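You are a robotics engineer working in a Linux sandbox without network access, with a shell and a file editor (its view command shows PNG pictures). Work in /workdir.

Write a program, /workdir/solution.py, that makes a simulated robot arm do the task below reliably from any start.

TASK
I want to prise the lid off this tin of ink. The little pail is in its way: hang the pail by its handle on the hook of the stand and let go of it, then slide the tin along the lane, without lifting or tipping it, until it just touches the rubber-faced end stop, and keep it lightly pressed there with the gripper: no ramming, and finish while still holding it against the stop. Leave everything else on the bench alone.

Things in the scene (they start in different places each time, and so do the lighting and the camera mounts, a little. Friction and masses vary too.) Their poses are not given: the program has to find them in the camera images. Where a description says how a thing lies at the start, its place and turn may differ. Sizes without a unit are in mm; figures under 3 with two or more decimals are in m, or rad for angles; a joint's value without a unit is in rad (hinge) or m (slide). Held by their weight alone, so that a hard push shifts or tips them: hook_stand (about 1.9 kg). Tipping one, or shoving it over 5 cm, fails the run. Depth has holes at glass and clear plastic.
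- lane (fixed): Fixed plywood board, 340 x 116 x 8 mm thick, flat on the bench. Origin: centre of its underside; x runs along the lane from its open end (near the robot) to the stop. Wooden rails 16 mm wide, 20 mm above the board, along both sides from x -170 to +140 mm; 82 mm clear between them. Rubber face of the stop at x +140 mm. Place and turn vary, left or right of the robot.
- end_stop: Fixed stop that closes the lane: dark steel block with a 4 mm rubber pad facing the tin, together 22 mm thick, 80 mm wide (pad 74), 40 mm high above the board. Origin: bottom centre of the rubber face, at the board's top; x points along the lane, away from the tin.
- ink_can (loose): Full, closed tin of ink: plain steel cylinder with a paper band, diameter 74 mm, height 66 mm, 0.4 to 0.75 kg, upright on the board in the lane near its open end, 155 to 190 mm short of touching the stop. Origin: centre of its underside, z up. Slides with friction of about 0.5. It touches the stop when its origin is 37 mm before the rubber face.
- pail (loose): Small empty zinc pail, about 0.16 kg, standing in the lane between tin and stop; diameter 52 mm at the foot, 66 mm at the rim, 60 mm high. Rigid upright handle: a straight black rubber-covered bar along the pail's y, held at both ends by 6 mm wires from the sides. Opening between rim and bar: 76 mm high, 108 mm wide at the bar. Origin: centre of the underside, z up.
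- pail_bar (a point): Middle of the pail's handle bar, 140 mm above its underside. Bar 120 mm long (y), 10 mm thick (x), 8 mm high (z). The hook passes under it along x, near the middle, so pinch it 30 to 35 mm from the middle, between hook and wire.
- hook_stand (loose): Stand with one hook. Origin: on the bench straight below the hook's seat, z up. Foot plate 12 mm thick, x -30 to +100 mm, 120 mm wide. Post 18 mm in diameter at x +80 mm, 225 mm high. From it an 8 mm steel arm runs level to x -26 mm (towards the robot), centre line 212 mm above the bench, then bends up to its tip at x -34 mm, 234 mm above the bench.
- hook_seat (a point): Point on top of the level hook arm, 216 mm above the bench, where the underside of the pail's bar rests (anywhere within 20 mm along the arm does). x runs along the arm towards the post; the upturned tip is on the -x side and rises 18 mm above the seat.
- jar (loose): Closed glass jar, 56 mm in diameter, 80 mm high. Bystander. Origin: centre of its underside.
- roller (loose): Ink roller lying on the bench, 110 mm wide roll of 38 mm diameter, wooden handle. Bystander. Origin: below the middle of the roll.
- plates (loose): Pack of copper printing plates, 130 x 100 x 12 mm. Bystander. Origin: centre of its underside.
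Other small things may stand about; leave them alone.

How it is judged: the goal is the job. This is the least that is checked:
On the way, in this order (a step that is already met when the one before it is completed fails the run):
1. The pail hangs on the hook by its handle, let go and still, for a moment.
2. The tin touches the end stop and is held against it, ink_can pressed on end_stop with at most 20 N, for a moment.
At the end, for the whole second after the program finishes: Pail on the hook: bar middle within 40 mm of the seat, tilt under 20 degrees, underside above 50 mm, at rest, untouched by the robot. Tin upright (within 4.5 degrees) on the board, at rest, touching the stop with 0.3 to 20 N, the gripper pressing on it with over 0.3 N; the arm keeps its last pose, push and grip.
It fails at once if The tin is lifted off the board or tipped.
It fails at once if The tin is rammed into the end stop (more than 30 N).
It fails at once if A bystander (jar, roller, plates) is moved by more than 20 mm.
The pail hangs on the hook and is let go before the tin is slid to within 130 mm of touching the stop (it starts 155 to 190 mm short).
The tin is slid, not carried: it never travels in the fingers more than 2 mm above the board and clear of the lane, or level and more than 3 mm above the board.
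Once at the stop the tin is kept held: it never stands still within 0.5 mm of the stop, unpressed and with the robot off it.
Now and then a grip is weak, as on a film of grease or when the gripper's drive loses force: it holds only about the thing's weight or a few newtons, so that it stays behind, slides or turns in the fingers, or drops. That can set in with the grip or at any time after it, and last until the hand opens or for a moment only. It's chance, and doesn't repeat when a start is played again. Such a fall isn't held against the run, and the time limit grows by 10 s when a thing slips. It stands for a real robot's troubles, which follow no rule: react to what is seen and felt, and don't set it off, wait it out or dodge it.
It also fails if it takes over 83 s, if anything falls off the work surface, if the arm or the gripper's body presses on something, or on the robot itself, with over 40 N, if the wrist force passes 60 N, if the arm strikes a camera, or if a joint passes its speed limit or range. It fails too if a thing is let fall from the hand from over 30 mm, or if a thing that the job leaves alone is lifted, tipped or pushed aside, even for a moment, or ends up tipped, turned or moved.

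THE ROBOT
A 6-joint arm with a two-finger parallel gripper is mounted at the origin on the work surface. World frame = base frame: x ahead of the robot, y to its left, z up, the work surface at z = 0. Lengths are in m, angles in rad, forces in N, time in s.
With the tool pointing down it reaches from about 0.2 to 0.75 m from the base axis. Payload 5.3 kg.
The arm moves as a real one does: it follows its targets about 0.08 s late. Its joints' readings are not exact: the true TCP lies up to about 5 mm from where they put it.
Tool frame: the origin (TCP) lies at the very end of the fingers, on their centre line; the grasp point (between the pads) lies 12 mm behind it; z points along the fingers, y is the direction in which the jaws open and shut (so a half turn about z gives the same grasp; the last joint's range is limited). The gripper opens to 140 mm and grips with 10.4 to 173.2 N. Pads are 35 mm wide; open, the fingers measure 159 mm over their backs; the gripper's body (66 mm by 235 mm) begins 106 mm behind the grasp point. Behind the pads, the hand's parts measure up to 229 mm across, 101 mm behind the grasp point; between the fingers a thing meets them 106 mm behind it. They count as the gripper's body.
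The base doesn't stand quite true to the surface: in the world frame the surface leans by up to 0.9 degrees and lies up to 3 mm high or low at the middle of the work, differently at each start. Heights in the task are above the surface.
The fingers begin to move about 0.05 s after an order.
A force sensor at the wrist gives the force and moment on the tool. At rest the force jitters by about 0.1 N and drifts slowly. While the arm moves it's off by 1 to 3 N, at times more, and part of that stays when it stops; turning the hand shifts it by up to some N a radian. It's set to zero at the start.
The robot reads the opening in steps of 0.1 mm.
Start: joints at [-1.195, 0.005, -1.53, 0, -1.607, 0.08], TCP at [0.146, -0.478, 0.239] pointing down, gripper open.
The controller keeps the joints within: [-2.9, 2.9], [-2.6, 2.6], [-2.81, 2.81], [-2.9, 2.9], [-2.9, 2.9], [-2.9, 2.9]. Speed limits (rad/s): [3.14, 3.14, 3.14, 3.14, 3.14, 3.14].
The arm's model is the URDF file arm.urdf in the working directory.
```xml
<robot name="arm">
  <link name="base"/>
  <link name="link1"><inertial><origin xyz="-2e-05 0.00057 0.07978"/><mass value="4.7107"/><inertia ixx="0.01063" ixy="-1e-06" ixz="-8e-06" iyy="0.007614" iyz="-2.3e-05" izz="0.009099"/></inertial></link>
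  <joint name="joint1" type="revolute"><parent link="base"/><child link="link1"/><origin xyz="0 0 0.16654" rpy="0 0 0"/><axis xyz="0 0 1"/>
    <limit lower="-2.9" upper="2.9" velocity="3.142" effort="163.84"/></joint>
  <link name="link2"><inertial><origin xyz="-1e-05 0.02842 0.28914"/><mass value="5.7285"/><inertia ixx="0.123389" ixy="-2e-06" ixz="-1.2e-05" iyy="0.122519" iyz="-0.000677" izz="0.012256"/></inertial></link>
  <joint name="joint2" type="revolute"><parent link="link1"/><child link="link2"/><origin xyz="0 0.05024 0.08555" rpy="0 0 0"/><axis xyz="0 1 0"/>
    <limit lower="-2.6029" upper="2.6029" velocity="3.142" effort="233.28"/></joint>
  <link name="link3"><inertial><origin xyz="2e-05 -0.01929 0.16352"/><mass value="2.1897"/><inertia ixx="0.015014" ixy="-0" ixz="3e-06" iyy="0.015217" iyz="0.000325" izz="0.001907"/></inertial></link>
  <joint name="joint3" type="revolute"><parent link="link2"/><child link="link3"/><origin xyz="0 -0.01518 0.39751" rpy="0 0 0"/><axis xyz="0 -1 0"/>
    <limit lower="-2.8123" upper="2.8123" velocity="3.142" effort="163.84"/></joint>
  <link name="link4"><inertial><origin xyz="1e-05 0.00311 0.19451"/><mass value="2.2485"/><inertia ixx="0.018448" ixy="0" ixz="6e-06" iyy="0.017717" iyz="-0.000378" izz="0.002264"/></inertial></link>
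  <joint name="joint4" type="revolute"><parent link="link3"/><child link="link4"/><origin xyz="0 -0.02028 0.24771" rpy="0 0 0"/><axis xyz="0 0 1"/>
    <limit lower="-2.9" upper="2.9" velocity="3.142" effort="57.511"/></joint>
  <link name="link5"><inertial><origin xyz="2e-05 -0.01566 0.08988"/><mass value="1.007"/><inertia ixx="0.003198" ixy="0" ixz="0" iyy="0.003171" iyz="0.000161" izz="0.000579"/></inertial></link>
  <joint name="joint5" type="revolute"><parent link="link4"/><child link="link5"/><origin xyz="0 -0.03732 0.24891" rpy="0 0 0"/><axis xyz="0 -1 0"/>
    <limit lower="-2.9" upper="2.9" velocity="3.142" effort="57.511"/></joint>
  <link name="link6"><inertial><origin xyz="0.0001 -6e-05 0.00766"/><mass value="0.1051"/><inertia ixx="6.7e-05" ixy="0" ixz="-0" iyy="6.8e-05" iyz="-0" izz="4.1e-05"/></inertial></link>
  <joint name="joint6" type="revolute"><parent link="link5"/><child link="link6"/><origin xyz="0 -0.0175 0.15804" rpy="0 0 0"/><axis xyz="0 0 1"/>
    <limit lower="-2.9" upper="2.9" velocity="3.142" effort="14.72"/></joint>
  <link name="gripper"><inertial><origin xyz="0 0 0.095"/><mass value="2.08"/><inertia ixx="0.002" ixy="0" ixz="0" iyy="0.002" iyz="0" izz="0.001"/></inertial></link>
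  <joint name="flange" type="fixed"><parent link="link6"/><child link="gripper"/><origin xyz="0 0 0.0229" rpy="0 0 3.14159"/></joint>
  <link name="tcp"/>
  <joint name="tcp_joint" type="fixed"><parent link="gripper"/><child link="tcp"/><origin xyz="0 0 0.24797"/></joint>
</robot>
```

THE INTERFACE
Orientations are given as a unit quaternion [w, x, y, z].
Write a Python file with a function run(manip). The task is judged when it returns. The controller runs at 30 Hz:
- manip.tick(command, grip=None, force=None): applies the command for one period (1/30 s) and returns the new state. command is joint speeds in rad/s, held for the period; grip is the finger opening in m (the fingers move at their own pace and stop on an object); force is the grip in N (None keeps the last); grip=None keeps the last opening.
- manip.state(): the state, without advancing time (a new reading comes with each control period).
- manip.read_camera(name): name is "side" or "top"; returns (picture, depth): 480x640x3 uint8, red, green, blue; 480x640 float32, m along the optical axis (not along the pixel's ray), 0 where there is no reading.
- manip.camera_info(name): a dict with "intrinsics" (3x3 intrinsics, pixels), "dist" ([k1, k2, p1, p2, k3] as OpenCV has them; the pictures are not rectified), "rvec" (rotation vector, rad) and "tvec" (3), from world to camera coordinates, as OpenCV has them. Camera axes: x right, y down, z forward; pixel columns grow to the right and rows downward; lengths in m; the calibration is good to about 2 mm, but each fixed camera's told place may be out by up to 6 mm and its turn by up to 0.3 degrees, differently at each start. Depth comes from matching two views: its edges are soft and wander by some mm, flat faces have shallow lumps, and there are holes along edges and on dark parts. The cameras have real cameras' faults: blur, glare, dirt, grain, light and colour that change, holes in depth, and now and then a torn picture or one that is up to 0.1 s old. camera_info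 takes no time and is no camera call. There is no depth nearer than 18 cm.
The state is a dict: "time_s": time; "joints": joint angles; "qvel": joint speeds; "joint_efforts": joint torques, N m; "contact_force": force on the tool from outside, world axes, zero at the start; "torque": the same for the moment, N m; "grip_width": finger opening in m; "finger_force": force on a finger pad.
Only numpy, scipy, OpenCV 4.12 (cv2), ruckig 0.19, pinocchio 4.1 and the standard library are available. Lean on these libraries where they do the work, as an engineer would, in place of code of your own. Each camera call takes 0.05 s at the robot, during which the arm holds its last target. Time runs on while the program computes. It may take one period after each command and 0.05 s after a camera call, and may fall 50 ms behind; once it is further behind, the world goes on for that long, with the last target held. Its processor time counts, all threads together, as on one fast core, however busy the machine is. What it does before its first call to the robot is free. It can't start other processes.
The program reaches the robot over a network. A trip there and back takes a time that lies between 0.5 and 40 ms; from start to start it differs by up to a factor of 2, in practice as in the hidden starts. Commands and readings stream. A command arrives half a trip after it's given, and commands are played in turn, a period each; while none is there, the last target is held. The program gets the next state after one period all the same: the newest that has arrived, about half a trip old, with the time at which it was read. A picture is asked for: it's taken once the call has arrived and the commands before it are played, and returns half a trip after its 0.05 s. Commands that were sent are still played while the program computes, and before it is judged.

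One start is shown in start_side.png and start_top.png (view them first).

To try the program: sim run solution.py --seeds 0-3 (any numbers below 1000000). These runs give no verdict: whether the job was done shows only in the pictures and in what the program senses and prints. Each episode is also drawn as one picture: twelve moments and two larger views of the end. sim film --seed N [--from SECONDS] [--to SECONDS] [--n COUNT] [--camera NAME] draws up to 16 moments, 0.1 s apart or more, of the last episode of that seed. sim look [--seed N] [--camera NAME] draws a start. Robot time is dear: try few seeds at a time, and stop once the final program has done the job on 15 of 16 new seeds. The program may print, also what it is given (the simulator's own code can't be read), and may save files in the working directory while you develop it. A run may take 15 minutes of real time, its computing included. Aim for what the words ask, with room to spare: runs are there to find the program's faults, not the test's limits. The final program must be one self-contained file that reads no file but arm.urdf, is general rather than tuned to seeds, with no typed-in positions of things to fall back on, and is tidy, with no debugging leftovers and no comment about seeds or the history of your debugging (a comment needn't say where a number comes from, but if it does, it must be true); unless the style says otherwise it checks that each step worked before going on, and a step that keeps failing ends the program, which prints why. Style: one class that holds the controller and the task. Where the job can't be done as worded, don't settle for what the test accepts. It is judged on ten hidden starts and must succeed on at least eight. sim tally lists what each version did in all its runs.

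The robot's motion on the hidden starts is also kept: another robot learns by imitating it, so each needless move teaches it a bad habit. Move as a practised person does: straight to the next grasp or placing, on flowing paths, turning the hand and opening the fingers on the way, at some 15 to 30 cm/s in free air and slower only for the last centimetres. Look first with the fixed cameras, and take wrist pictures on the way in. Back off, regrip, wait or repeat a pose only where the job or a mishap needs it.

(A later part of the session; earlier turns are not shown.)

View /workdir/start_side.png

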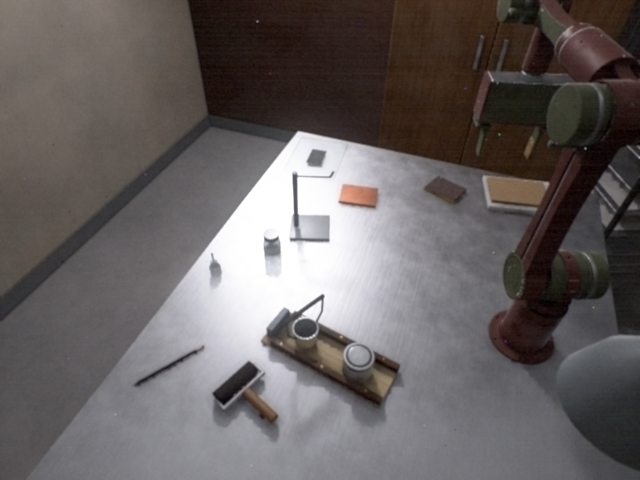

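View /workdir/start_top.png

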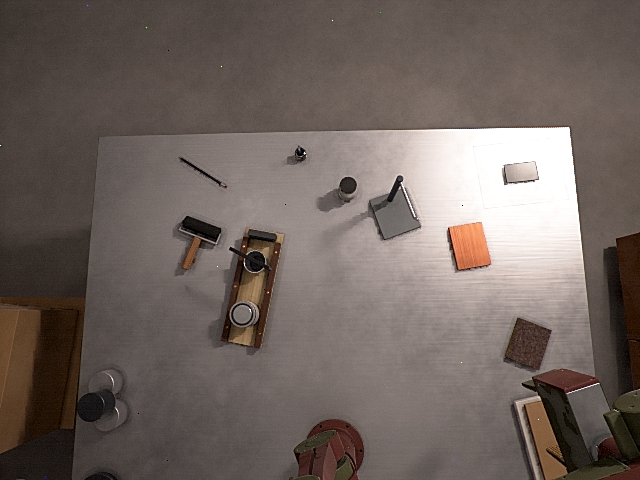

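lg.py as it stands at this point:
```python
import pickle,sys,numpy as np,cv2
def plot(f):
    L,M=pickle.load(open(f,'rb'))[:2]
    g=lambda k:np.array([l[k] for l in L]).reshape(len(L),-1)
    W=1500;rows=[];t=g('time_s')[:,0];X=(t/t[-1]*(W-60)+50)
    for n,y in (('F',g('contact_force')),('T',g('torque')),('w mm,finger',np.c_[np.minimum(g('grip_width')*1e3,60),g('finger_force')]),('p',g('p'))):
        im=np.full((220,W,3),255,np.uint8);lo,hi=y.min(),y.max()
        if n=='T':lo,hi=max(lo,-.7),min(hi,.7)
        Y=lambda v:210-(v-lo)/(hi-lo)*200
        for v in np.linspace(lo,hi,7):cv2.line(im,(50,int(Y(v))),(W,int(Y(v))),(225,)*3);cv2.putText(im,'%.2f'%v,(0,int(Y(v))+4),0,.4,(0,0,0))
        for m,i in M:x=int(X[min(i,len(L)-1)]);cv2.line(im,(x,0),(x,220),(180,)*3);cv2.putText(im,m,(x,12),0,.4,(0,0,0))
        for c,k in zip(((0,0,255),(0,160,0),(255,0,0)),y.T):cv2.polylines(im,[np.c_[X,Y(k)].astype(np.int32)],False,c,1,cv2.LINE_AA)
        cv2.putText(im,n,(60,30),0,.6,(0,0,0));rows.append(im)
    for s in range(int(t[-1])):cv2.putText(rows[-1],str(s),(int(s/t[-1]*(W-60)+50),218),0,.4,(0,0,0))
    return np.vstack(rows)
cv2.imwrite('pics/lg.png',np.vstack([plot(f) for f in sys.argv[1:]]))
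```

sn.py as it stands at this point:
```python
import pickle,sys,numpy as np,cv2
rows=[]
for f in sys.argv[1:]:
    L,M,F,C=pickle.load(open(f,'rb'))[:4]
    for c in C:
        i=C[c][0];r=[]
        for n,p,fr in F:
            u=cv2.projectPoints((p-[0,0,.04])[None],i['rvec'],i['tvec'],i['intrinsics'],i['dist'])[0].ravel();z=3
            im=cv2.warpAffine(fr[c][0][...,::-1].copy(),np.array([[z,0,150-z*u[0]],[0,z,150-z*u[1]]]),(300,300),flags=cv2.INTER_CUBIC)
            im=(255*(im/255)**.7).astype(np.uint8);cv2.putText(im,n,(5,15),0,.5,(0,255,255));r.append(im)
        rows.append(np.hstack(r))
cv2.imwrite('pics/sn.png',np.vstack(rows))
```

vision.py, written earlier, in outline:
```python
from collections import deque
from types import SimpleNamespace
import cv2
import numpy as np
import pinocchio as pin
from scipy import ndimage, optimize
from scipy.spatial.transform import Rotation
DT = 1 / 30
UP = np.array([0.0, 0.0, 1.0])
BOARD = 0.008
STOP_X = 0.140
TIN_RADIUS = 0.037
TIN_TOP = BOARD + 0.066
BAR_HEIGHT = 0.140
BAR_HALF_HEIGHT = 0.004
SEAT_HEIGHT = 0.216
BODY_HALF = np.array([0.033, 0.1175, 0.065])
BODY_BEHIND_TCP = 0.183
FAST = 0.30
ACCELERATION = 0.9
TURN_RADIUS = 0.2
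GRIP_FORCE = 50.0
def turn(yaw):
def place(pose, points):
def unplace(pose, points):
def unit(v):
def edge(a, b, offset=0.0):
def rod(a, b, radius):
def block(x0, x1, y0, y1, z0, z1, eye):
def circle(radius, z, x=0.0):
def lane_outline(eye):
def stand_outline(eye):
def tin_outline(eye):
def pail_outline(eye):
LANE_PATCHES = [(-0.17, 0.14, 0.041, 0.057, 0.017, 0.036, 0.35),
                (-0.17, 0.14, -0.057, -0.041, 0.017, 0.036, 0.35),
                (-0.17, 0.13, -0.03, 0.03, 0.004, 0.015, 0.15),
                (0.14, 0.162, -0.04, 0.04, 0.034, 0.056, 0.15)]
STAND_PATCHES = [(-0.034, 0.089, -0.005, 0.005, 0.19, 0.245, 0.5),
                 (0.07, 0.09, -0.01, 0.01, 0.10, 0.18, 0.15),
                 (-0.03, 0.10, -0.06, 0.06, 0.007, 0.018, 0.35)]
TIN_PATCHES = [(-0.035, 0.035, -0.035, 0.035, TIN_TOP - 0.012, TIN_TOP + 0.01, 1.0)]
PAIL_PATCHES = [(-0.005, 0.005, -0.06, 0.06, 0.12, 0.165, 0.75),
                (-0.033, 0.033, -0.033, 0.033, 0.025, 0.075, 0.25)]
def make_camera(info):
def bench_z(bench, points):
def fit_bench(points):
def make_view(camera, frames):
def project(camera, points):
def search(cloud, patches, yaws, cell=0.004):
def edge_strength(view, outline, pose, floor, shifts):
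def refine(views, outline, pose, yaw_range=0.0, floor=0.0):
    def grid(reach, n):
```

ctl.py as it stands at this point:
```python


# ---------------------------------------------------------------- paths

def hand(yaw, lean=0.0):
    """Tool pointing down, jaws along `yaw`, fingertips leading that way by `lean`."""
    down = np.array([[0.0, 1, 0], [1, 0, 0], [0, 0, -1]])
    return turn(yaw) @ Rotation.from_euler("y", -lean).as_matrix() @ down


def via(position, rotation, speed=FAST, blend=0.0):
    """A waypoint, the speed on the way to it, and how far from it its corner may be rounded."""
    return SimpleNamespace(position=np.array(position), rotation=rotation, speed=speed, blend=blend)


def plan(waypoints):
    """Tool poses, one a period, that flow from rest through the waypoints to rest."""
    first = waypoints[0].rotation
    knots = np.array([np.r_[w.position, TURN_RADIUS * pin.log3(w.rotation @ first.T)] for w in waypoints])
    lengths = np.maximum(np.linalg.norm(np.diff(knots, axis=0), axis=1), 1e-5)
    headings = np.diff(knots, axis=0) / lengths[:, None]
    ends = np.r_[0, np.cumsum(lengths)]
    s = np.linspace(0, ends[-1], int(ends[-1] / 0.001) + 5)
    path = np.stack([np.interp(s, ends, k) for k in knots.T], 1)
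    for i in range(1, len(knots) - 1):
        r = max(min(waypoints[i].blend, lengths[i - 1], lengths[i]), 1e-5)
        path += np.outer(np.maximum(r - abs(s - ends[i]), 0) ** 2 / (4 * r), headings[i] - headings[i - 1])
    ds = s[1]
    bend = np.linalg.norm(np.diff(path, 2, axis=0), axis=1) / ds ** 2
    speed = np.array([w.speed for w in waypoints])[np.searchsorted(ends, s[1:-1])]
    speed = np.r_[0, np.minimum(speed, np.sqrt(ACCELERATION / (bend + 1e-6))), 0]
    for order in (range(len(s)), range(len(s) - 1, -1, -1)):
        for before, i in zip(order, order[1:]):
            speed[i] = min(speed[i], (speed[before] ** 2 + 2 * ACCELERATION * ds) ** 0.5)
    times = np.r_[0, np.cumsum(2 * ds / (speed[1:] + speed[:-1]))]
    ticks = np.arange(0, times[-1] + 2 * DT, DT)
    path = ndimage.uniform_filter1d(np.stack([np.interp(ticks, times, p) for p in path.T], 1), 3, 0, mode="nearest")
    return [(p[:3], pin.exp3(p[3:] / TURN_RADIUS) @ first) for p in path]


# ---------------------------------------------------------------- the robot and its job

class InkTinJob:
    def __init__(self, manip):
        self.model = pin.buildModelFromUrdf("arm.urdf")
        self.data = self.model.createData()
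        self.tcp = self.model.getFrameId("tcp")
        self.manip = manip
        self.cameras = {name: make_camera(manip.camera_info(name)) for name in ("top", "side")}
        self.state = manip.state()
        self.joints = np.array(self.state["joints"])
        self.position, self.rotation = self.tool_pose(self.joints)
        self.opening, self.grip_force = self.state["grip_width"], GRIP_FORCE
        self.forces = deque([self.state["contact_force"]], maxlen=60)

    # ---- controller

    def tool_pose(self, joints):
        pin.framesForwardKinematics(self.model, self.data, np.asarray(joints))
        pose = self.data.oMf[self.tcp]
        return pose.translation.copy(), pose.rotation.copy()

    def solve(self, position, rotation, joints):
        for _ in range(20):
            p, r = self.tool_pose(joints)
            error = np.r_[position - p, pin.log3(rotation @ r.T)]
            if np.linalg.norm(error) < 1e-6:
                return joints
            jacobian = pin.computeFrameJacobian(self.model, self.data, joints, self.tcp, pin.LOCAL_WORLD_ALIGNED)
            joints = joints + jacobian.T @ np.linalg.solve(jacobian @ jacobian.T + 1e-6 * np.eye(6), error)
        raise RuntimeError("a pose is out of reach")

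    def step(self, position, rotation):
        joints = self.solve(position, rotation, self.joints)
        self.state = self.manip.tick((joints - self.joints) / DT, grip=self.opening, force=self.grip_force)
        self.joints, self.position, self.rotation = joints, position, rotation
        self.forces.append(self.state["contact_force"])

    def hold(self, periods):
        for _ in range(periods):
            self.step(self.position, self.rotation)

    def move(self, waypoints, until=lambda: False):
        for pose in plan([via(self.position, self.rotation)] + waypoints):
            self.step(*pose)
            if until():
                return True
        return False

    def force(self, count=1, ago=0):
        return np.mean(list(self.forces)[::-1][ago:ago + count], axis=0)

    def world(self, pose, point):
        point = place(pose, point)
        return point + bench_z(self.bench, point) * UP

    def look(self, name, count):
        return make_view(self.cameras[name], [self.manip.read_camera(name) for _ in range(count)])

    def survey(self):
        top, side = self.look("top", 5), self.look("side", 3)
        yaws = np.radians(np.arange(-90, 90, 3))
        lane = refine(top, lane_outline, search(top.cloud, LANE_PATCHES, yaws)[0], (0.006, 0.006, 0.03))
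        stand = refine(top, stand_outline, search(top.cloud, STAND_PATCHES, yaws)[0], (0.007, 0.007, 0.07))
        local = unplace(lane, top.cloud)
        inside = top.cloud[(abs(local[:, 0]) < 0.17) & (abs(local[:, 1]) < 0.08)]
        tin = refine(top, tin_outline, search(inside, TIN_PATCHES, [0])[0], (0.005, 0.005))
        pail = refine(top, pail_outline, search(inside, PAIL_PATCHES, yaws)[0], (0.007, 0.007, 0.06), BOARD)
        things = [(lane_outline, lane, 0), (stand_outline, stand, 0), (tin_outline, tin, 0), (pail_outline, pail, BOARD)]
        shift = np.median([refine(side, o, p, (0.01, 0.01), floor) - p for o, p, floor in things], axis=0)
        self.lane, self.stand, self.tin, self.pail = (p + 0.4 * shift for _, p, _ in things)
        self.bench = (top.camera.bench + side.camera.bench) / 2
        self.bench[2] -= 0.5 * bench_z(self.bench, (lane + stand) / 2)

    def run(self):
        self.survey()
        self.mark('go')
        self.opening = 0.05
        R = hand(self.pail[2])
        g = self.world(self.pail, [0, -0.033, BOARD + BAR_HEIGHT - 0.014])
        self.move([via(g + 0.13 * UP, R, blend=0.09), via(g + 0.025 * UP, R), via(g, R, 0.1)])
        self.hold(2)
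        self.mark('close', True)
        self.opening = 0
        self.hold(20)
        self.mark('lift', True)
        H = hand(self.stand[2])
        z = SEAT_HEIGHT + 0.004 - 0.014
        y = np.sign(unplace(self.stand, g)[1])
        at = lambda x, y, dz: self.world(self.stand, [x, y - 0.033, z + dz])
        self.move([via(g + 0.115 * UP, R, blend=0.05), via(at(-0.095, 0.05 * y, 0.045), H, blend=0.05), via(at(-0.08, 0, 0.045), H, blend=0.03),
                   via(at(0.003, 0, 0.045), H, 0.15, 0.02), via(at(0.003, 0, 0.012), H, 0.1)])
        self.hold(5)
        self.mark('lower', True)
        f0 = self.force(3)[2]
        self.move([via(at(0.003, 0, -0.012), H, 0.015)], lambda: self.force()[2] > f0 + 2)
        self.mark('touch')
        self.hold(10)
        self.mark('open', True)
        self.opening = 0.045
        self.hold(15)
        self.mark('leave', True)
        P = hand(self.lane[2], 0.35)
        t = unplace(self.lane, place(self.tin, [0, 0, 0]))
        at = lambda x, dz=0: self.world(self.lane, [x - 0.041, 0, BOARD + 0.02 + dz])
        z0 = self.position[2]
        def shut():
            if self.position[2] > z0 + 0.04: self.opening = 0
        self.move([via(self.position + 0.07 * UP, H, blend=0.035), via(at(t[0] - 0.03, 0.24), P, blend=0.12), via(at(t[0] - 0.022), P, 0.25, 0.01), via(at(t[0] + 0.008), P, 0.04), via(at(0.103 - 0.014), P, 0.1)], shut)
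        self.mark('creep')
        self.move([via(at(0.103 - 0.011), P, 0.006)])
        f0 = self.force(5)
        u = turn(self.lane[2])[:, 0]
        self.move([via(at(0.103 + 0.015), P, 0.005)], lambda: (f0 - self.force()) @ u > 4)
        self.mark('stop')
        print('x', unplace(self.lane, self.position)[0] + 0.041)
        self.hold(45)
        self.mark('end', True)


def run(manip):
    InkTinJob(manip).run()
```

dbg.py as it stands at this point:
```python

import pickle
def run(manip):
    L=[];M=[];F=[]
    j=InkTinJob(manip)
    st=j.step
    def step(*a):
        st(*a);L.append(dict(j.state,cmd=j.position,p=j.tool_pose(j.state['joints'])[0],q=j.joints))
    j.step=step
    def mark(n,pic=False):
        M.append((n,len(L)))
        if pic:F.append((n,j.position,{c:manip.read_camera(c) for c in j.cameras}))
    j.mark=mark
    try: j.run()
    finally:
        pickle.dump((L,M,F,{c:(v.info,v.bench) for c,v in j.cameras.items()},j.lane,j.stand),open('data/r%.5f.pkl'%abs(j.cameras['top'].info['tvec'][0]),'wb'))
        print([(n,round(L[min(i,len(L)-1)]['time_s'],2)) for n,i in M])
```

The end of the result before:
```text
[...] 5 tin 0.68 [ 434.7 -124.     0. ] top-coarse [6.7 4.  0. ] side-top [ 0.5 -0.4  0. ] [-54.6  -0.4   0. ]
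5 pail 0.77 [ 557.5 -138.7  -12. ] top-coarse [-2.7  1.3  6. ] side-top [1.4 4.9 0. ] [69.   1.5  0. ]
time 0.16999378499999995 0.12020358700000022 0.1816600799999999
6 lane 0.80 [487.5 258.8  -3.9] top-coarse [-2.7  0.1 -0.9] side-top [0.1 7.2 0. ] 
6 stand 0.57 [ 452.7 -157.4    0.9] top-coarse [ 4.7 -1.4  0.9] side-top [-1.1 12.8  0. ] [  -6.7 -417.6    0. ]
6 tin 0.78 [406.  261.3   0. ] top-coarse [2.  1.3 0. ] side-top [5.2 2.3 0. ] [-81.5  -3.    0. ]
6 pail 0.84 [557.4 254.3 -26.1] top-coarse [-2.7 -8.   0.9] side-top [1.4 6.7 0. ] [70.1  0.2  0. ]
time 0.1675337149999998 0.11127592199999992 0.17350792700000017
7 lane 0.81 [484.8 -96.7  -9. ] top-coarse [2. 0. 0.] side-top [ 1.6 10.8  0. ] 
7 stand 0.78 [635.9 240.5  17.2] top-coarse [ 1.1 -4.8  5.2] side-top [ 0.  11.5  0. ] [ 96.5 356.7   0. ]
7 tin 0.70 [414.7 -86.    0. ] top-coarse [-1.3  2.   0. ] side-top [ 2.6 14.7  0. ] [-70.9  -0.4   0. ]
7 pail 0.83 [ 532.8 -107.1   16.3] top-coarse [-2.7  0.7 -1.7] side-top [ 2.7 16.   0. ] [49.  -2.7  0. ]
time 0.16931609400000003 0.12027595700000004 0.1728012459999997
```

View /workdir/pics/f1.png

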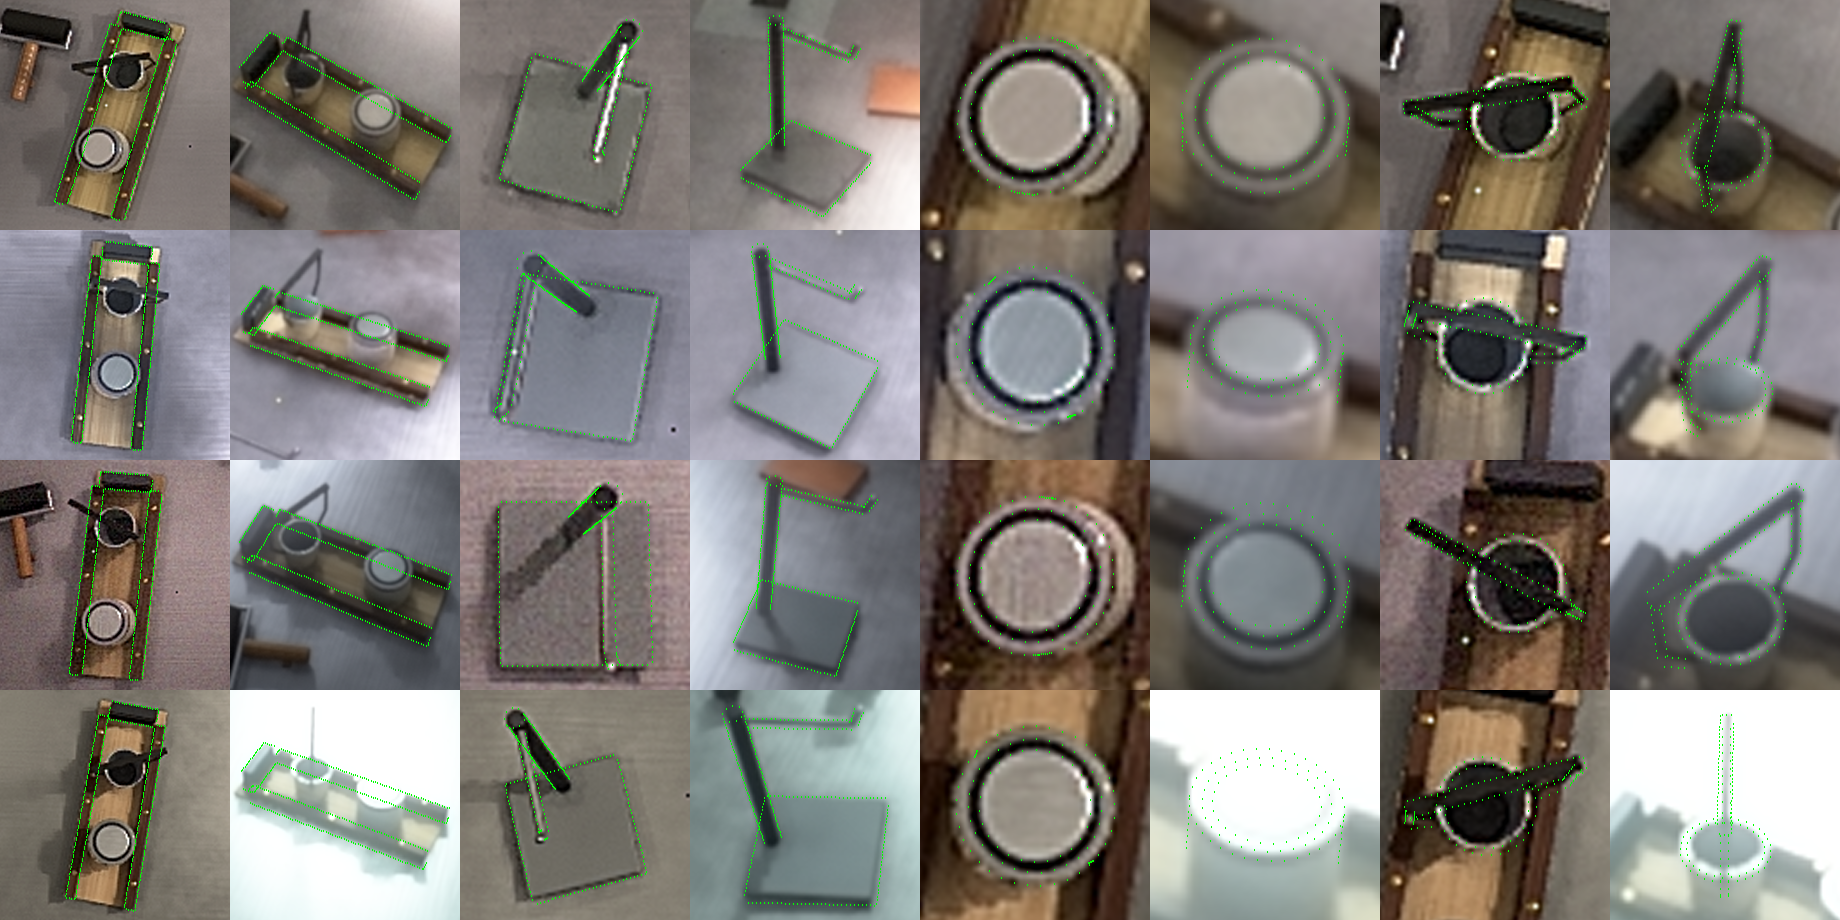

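```bash
cd /workdir; python3 - <<'E'
s=open('vision.py').read()
a=s.index('FAST = ');b=s.index('\n\n# -----')
s=s[:a]+'''# Choices, in m, s, rad and N.
FAST = 0.30
ACCELERATION = 0.9
TURN_RADIUS = 0.2       # a turn of the hand counts as travel at this radius
GRIP_FORCE = 50.0
PINCH_ASIDE = 0.034     # pinch this far from the middle of the bar
PINCH_DEPTH = 0.015     # fingertips this far below the middle of the bar
PUSH_LEAN = 0.35        # lets the tips of the wedge-shaped fingers meet the tin, not their backs
PUSH_HEIGHT = 0.020     # above the board: too low to tip the tin
PUSH_BEHIND = TIN_RADIUS + 0.009
PRESS_FORCE = 6.0
ATTEMPTS = 4
'''+s[b:]
open('vision.py','w').write(s)
s=open('ctl.py').read()
a=s.index('    def move(self')
s=s[:a]+'''    def move(self, waypoints, until=lambda: False):
        """Flow through the waypoints. Brakes and returns True as soon as `until` holds."""
        poses = plan([via(self.position, self.rotation)] + waypoints)
        for i, pose in enumerate(poses):
            speed = np.linalg.norm(pose[0] - self.position) / DT
            self.step(*pose)
            if until():
                periods = int(speed / (2 * ACCELERATION * DT))
                for at in i + np.cumsum(np.linspace(1, 0, periods + 2)[1:-1]):
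                    if at < len(poses) - 1:
                        a, b = (pin.SE3(r, p) for p, r in poses[int(at):int(at) + 2])
                        between = pin.SE3.Interpolate(a, b, at % 1)
                        self.step(between.translation.copy(), between.rotation.copy())
                return True
        return False

    def set_fingers(self, opening):
        """Order an opening and wait until the fingers are there or have stopped on something."""
        self.opening = opening
        for period in range(30):
            before = self.state["grip_width"]
            self.hold(1)
            width = self.state["grip_width"]
            stopped = period > 5 and abs(width - before) < 0.0002 and self.state["finger_force"] > 0.1
            if stopped or abs(width - opening) < 0.002:
                return

    def force(self, count=1, ago=0):
        """Wrist force over `count` periods. Its bias wanders, so only its changes are of use."""
        return np.median(list(self.forces)[::-1][ago:ago + count], axis=0)

    def nearest_turn(self, rotation, position):
        """The rotation or its half turn about the fingers: the nearer one that the wrist can make."""
        options = sorted((rotation, rotation @ turn(np.pi)), key=lambda r: -np.trace(r @ self.rotation.T))
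        joints = self.joints
        for pose in plan([via(self.position, self.rotation), via(position, options[0])])[::4]:
            joints = self.solve(*pose, joints)
        return options[0] if abs(joints[5]) < 2.75 else options[1]

    # ---- seeing

    def world(self, pose, point):
        point = place(pose, point)
        return point + bench_z(self.bench, point) * UP

    def pictures(self, name, count):
        return [self.manip.read_camera(name) for _ in range(count)]

    def survey(self):
        """Find lane, stand, tin and pail, in the frame that the arm's joints give."""
        frames = self.pictures("top", 5)
        top = make_view(self.cameras["top"], frames)
        views = [top, make_view(self.cameras["side"], self.pictures("side", 3))]
        cloud = top.cloud[np.linalg.norm(top.cloud[:, :2] - self.position[:2], axis=1) > 0.13]
        yaws = np.radians(np.arange(-90, 90, 3))

        def find(name, cloud, patches, outline, yaw_range, floor=0.0):
            pose, share = search(cloud, patches, yaws if yaw_range else [0.0])
            if share < 0.33:
                raise RuntimeError(f"the {name} is not to be seen")
            return refine(views, outline, pose, yaw_range, floor)

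        lane = find("lane", cloud, LANE_PATCHES, lane_outline, 0.045)
        stand = find("hook stand", cloud, STAND_PATCHES, stand_outline, 0.135)
        in_lane = cloud[(abs(unplace(lane[0], cloud)[:, :2]) < [0.17, 0.08]).all(1)]
        tin = find("tin", in_lane, TIN_PATCHES, tin_outline, 0.0)
        pail = find("pail", in_lane, PAIL_PATCHES, pail_outline, 0.105, BOARD)

        # The top camera's error shows both against the hand and against the side camera.
        found = np.array([lane, stand, tin, pail])
        by_side = np.median(found[:, 1] - found[:, 0], axis=0) / 2
        by_hand = -hand_offset(top.camera, frames[:3], self.position, self.rotation) * [1, 1, 0]
        self.shift = 0.7 * by_hand + 0.3 * by_side
        self.lane, self.stand, self.tin, self.pail = found[:, 0] + self.shift
        # The bench's height is known beforehand about as well as the cameras measure it.
        self.bench = np.mean([view.camera.bench for view in views], axis=0)
        self.bench[2] -= bench_z(self.bench, (self.lane + self.stand) / 2) / 2

    # ---- the pail

    def holds_bar(self):
        return 0.005 < self.state["grip_width"] < 0.016

    def pinch_bar(self):
        grasp = self.world(self.pail, [0, -PINCH_ASIDE, BOARD + BAR_HEIGHT - PINCH_DEPTH])
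        rotation = self.nearest_turn(hand(self.pail[2]), grasp)
        self.opening = 0.045
        self.move([via(grasp + 0.14 * UP, rotation, blend=0.1), via(grasp + 0.025 * UP, rotation),
                   via(grasp, rotation, 0.1)])
        self.set_fingers(0.0)
        self.mark('lift', True)
        if not self.holds_bar():
            raise RuntimeError("the fingers missed the pail's bar")

    def at_hook(self, x=0.0, y=0.0, above=0.0):
        """Where the tool is when the underside of the held bar is so far from the seat."""
        return self.world(self.stand, [x, y - PINCH_ASIDE, SEAT_HEIGHT + BAR_HALF_HEIGHT - PINCH_DEPTH + above])

    def carry_to_hook(self):
        rotation = self.nearest_turn(hand(self.stand[2]), self.at_hook())
        side = np.clip(unplace(self.stand, self.position)[1] + PINCH_ASIDE, -0.05, 0.05)
        over, seat_x = 0.05, 0.005
        slow_periods = 0

        def landed():
            nonlocal slow_periods
            gap = self.position - self.at_hook(seat_x)
            if np.linalg.norm(gap[:2]) > 0.01:
                return False
            slow_periods += gap[2] < 0.011
            return self.force()[2] - self.force(5, 3)[2] > (2.0 if slow_periods > 9 else 5.0)

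        felt = self.move([via(self.position + 0.125 * UP, self.rotation, blend=0.05),
                          via(self.at_hook(-0.095, side, over), rotation, blend=0.05),
                          via(self.at_hook(-0.08, 0, over), rotation, blend=0.03),
                          via(self.at_hook(seat_x, 0, over), rotation, 0.15, 0.022),
                          via(self.at_hook(seat_x, 0, 0.028), rotation, 0.1),
                          via(self.at_hook(seat_x, 0, 0.011), rotation, 0.04),
                          via(self.at_hook(seat_x, 0, -0.014), rotation, 0.015)],
                         until=lambda: not self.holds_bar() or landed())
        self.mark('touch')
        print('touch', 1e3 * (self.position - self.at_hook(seat_x))[2])
        if not self.holds_bar():
            raise RuntimeError("the pail slipped out of the fingers")
        if not felt:
            raise RuntimeError("the pail's bar did not land on the hook")
        self.hold(2)
        self.set_fingers(0.04)
        self.mark('leave', True)

    # ---- the tin

    def behind_tin(self, x, above=0.0):
        """Where the tool is when it touches a tin whose centre is at `x` along the lane."""
        return self.world(self.lane, [x - PUSH_BEHIND, 0, BOARD + PUSH_HEIGHT + above])

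    def go_behind_tin(self):
        x = unplace(self.lane, self.tin)[0]
        rotation = self.nearest_turn(hand(self.lane[2], PUSH_LEAN), self.behind_tin(x))
        clear = self.position[2] + 0.04

        def shut_when_clear():
            if self.position[2] > clear:
                self.opening = 0.0

        self.move([via(self.position + 0.075 * UP, self.rotation, blend=0.04),
                   via(self.behind_tin(x - 0.03, 0.24), rotation, blend=0.12),
                   via(self.behind_tin(x - 0.018), rotation)], until=shut_when_clear)
        self.mark('push', True)

    def slide_tin(self):
        x, goal = unplace(self.lane, self.tin)[0], STOP_X - TIN_RADIUS
        along = turn(self.lane[2])[:, 0]
        slow = 0

        def met():
            nonlocal slow
            slow += (self.behind_tin(goal) - self.position) @ along < 0.010
            return (self.force(8, 6) - self.force()) @ along > (3.0 if slow > 12 else 7)

        self.move([via(self.behind_tin(x + 0.005), self.rotation, 0.04),
                   via(self.behind_tin(goal - 0.02), self.rotation, 0.12),
                   via(self.behind_tin(goal - 0.010), self.rotation, 0.03),
                   via(self.behind_tin(goal + 0.015), self.rotation, 0.006)], until=met)
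        self.mark('stop')
        print('stop', 1e3 * (self.position - self.behind_tin(goal)) @ along)
        self.hold(15)
        print('press', (self.force(8, 21) - self.force(3)) @ along, self.state['finger_force'])
        self.mark('end', True)

    def run(self):
        self.survey()
        self.pinch_bar()
        self.carry_to_hook()
        self.go_behind_tin()
        self.slide_tin()


def run(manip):
    InkTinJob(manip).run()
'''
open('ctl.py','w').write(s)
E
cat > dbg.py <<'E'

import pickle
np.set_printoptions(precision=1,suppress=True)
def run(manip):
    L=[];M=[];F=[];S=[]
    j=InkTinJob(manip)
    st=j.step
    def step(*a):
        st(*a);L.append(dict(j.state,cmd=j.position,p=j.tool_pose(j.state['joints'])[0],q=j.joints))
    j.step=step
    def mark(n,pic=False):
        M.append((n,len(L)))
        if pic:F.append((n,j.position,{c:manip.read_camera(c) for c in j.cameras}))
        if n in('lift','leave'):print(n,'hand resid',1e3*(hand_offset(j.cameras['top'],[F[-1][2]['top']],j.position,j.rotation)+j.shift)@j.rotation,'shift',1e3*j.shift@j.rotation)
    j.mark=mark
    try:
        j.run()
        for i in range(16):S.append((manip.read_camera('top')[0],manip.state()['time_s']))
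    finally:
        n='data/r%.5f.pkl'%abs(j.cameras['top'].info['tvec'][0])
        pickle.dump((L,M,F,{c:(v.info,v.bench) for c,v in j.cameras.items()},j.lane,j.stand,S),open(n,'wb'))
        m=dict(M);c=L[m['lift']:m['touch']]
        print(n,'ff min',min(l['finger_force'] for l in c),'w',min(l['grip_width'] for l in c),max(l['grip_width'] for l in c),'j6',max(abs(l['q'][5]) for l in L),[(n,round(L[min(i,len(L)-1)]['time_s'],1)) for n,i in M])
E
cat vision.py ctl.py dbg.py > try.py; time sim run try.py --seeds 1-8 | grep -v drawn
```

```text
seed 1: ran (18.96 s, 0.47 s of it while the program computed)
  peaks (forces smoothed over 0.04 s; joint_speed as a share of its limit): {'wrist_N': 12.01, 'joint_speed': 0.39}
  printed:
    lift hand resid [ 7.9  3.8 -0.3] shift [ 7.9 -0.7 -0. ]
    touch -1.6555397991010468
    leave hand resid [-1.1 -2.  -2.3] shift [ 7.7 -2.  -0. ]
    stop 2.211052816347344
    press 8.055368598742273 4.954551458358765
    data/r0.01386.pkl ff min 49.988635182380676 w 0.009449999999999998 0.009449999999999998 j6 2.250350308550687 [('lift', 4.3), ('touch', 8.5), ('leave', 8.9), ('push', 11.9), ('stop', 16.2), ('end', 16.7)]
seed 2: ran (21.24 s, 0.42 s of it while the program computed)
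  peaks (forces smoothed over 0.04 s; joint_speed as a share of its limit): {'wrist_N': 10.25, 'joint_speed': 0.43}
  printed:
    lift hand resid [-2.6 -1.8 -7.3] shift [-0.3  6.4 -0. ]
    touch 0.2539835564175086
    leave hand resid [  3.7   5.2 -10.6] shift [3.7 5.2 0. ]
    stop 2.9757270516768477
    press 6.197013404089846 3.587200418114662
    data/r0.02321.pkl ff min 49.99005317687988 w 0.009449999999999998 0.009449999999999998 j6 6.092763913876292 [('lift', 5.0), ('touch', 9.3), ('leave', 9.7), ('push', 14.2), ('stop', 18.5), ('end', 18.9)]
seed 3: ran (18.15 s, 0.39 s of it while the program computed)
  peaks (forces smoothed over 0.04 s; joint_speed as a share of its limit): {'wrist_N': 12.26, 'joint_speed': 0.38}
  printed:
    lift hand resid [-2.8  3.7 -4.7] shift [-2.8  3.7  0. ]
    touch 7.609600714757386
    leave hand resid [-4.   4.  -0.9] shift [-2.4  4.  -0. ]
    stop 0.8430309075655685
    press 7.512982252394609 4.631638079881668
    data/r0.00080.pkl ff min 29.901075661182404 w 0.009449999999999998 0.0096 j6 2.3025873655797287 [('lift', 3.8), ('touch', 7.5), ('leave', 8.0), ('push', 11.2), ('stop', 15.4), ('end', 15.8)]
seed 4: ran (21.49 s, 0.45 s of it while the program computed)
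  peaks (forces smoothed over 0.04 s; joint_speed as a share of its limit): {'wrist_N': 10.37, 'joint_speed': 0.44}
  printed:
    lift hand resid [-2.6  0.4  5.1] shift [ 0.8 -1.1  0. ]
    touch 0.6411295426966002
    leave hand resid [ 0.3 -1.3  5.4] shift [ 0.3 -1.3  0. ]
    stop 2.1893543010809364
    press 6.360605751940068 4.170842170715332
    data/r0.00106.pkl ff min 49.97834086418152 w 0.009449999999999998 0.009449999999999998 j6 6.239170561505838 [('lift', 5.1), ('touch', 9.4), ('leave', 9.9), ('push', 14.5), ('stop', 18.7), ('end', 19.2)]
seed 5: ran (18.32 s, 0.4 s of it while the program computed)
  peaks (forces smoothed over 0.04 s; joint_speed as a share of its limit): {'wrist_N': 10.35, 'joint_speed': 0.29}
  printed:
    lift hand resid [ 1.5 -0.3  1.2] shift [ 1.5 -0.3  0. ]
    touch -1.6394301639364173
    leave hand resid [-1.3 -0.2  2.1] shift [ 1.5 -0.2 -0. ]
    stop 1.1054682220627554
    press 7.681341986795999 4.406714290380478
    data/r0.00250.pkl ff min 49.99805688858032 w 0.009449999999999998 0.009449999999999998 j6 2.3222358479791954 [('lift', 4.0), ('touch', 8.3), ('leave', 8.8), ('push', 11.7), ('stop', 15.6), ('end', 16.1)]
seed 6: ran (21.61 s, 0.38 s of it while the program computed)
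  peaks (forces smoothed over 0.04 s; joint_speed as a share of its limit): {'wrist_N': 9.56, 'joint_speed': 0.35}
  printed:
    lift hand resid [-4.5  2.   0.9] shift [-2.3  2.  -0. ]
    touch -1.63769793925711
    leave hand resid [-3.   0.7  0. ] shift [-3.   0.7  0. ]
    stop 4.705673599544914
    press 7.307244079859025 4.275026768445969
    data/r0.02264.pkl ff min 49.914647340774536 w 0.009449999999999998 0.009449999999999998 j6 2.5075188326274245 [('lift', 5.0), ('touch', 9.4), ('leave', 9.8), ('push', 14.1), ('stop', 18.9), ('end', 19.4)]
seed 7: ran (18.47 s, 0.42 s of it while the program computed)
  peaks (forces smoothed over 0.04 s; joint_speed as a share of its limit): {'wrist_N': 9.52, 'joint_speed': 0.39}
  printed:
    lift hand resid [-3.   0.5 -2. ] shift [-3.   0.5 -0. ]
    touch -1.2956455365591146
    leave hand resid [-5.5  3.1 -2.4] shift [-3.   0.5  0. ]
    stop 2.2260161991764935
    press 7.7687100528554 4.300848841667175
    data/r0.00429.pkl ff min 49.997472167015076 w 0.009449999999999998 0.009449999999999998 j6 1.7870274296380801 [('lift', 4.0), ('touch', 7.9), ('leave', 8.3), ('push', 11.5), ('stop', 15.8), ('end', 16.2)]
seed 8: ran (20.52 s, 0.41 s of it while the program computed)
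  peaks (forces smoothed over 0.04 s; joint_speed as a share of its limit): {'wrist_N': 10.18, 'joint_speed': 0.34}
  printed:
    lift hand resid [-2.8  1.7  0.1] shift [-1.7  1.7  0. ]
    touch -1.6904009415397714
    leave hand resid [-1.7  1.7  0.3] shift [-1.7  1.7 -0. ]
    stop 1.5845734372340328
    press 7.31013128751307 4.265280514955521
    data/r0.03691.pkl ff min 49.99392628669739 w 0.009449999999999998 0.009449999999999998 j6 2.7502393148970037 [('lift', 5.1), ('touch', 9.6), ('leave', 10.1), ('push', 13.6), ('stop', 17.8), ('end', 18.2)]
8 run

real	1m17.017s
user	0m0.022s
sys	0m0.021s
```

```bash
cd /workdir; python3 lg.py data/r0.00080.pkl; python3 sn.py data/r0.00080.pkl data/r0.01386.pkl
cat > sw.py <<'E'
import pickle,sys
from vision import *
np.set_printoptions(precision=1,suppress=True,linewidth=200)
for f in sys.argv[1:]:
    D=pickle.load(open(f,'rb'))
    if len(D)<7 or not D[6]:continue
    L,M,F,C,lane,stand,S=D
    cam=make_camera(C['top'][0]);cam.bench=C['top'][1]
    u=project(cam,place(stand,[[.005,0,.13]]))[0].astype(int)
    g=lambda im:cv2.cvtColor(im,cv2.COLOR_RGB2GRAY).astype(np.float32)[u[1]-14:u[1]+15,u[0]-14:u[0]+15]
    ims=[fr['top'][0] for n,p,fr in F if n in('push',)]+[s[0] for s in S];o=[]
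    for im in ims:
        try:o.append(cv2.findTransformECC(g(ims[-1]),g(im),np.eye(2,3,dtype=np.float32),cv2.MOTION_TRANSLATION)[1][:,2]*2.7)
        except cv2.error:o.append([99,99])
    print(f);print(np.array(o).T)
E
python3 sw.py data/r*.pkl; sim tally
```

View /workdir/pics/lg.png

View /workdir/pics/sn.png

```text
data/r0.00080.pkl
[[ 0.6 -0.   0.   0.  -0.  -0.   0.  -0.  -0.  -0.   0.   0.   0.  -0.  -0.  -0.   0. ]
 [-0.1 -0.1 -0.  -0.   0.  -0.   0.  -0.  -0.1 -0.  -0.  -0.  -0.1 -0.1 -0.1 -0.1  0. ]]
data/r0.00106.pkl
[[-0.  -0.   0.  -0.  -0.  -0.  -0.   0.  -0.   0.  -0.   0.  -0.  -0.   0.  -0.   0. ]
 [ 0.1  0.1 -0.   0.   0.1  0.1  0.1  0.   0.1 -0.   0.1  0.1  0.   0.1  0.   0.1  0. ]]
data/r0.00250.pkl
[[-0.1  0.  -0.   0.   0.   0.  -0.  -0.  -0.  -0.   0.   0.   0.   0.   0.   0.   0. ]
 [ 0.2  0.  -0.   0.  -0.  -0.   0.   0.  -0.   0.  -0.  -0.   0.  -0.   0.   0.   0. ]]
data/r0.00429.pkl
[[-0.1 -0.  -0.  -0.  -0.  -0.  -0.   0.  -0.  -0.  -0.   0.  -0.  -0.  -0.   0.   0. ]
 [-0.1 -0.   0.  -0.  -0.  -0.  -0.  -0.  -0.  -0.   0.  -0.  -0.  -0.   0.  -0.  -0. ]]
data/r0.01386.pkl
[[-0.1  0.   0.  -0.   0.   0.   0.   0.   0.   0.   0.   0.   0.   0.   0.   0.  -0. ]
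 [-0.2  0.   0.   0.   0.  -0.   0.  -0.  -0.  -0.  -0.   0.  -0.  -0.  -0.  -0.   0. ]]
data/r0.02264.pkl
[[ 0.1  0.1  0.1  0.  -0.   0.1 -0.   0.1  0.   0.   0.   0.1  0.1  0.   0.   0.  -0. ]
 [ 0.1  0.1  0.1  0.  -0.   0.1 -0.   0.1 -0.1  0.1 -0.  -0.1  0.2 -0.   0.1 -0.1 -0. ]]
data/r0.02321.pkl
[[ 0.1  0.1  0.1 -0.   0.   0.   0.   0.   0.   0.1  0.1 -0.   0.1  0.1  0.  -0.  -0. ]
 [-0.2 -0.1 -0.  -0.  -0.  -0.  -0.2 -0.2 -0.1 -0.1 -0.1 -0.1 -0.  -0.1 -0.1 -0.   0. ]]
data/r0.03691.pkl
[[-0.   0.  -0.   0.  -0.   0.   0.  -0.   0.  -0.   0.  -0.   0.  -0.   0.   0.   0. ]
 [-0.1 -0.1 -0.1  0.  -0.2  0.  -0.2 -0.1 -0.2 -0.2 -0.1 -0.1  0.  -0.2 -0.  -0.2 -0. ]]
version 1, cap.py: 8 runs, on seeds 0-7; peak wrist force 0 N, highest fall 0 mm, largest shift of a thing to be left alone 0 mm
version 2, try.py: 2 runs, on seeds 0-1; peak wrist force 12 N, highest fall 2 mm, largest shift of a thing to be left alone 0 mm
version 3, try.py: 8 runs, on seeds 1-8; peak wrist force 12 N, highest fall 0 mm, largest shift of a thing to be left alone 0 mm
The program as it stands hasn't run.
```

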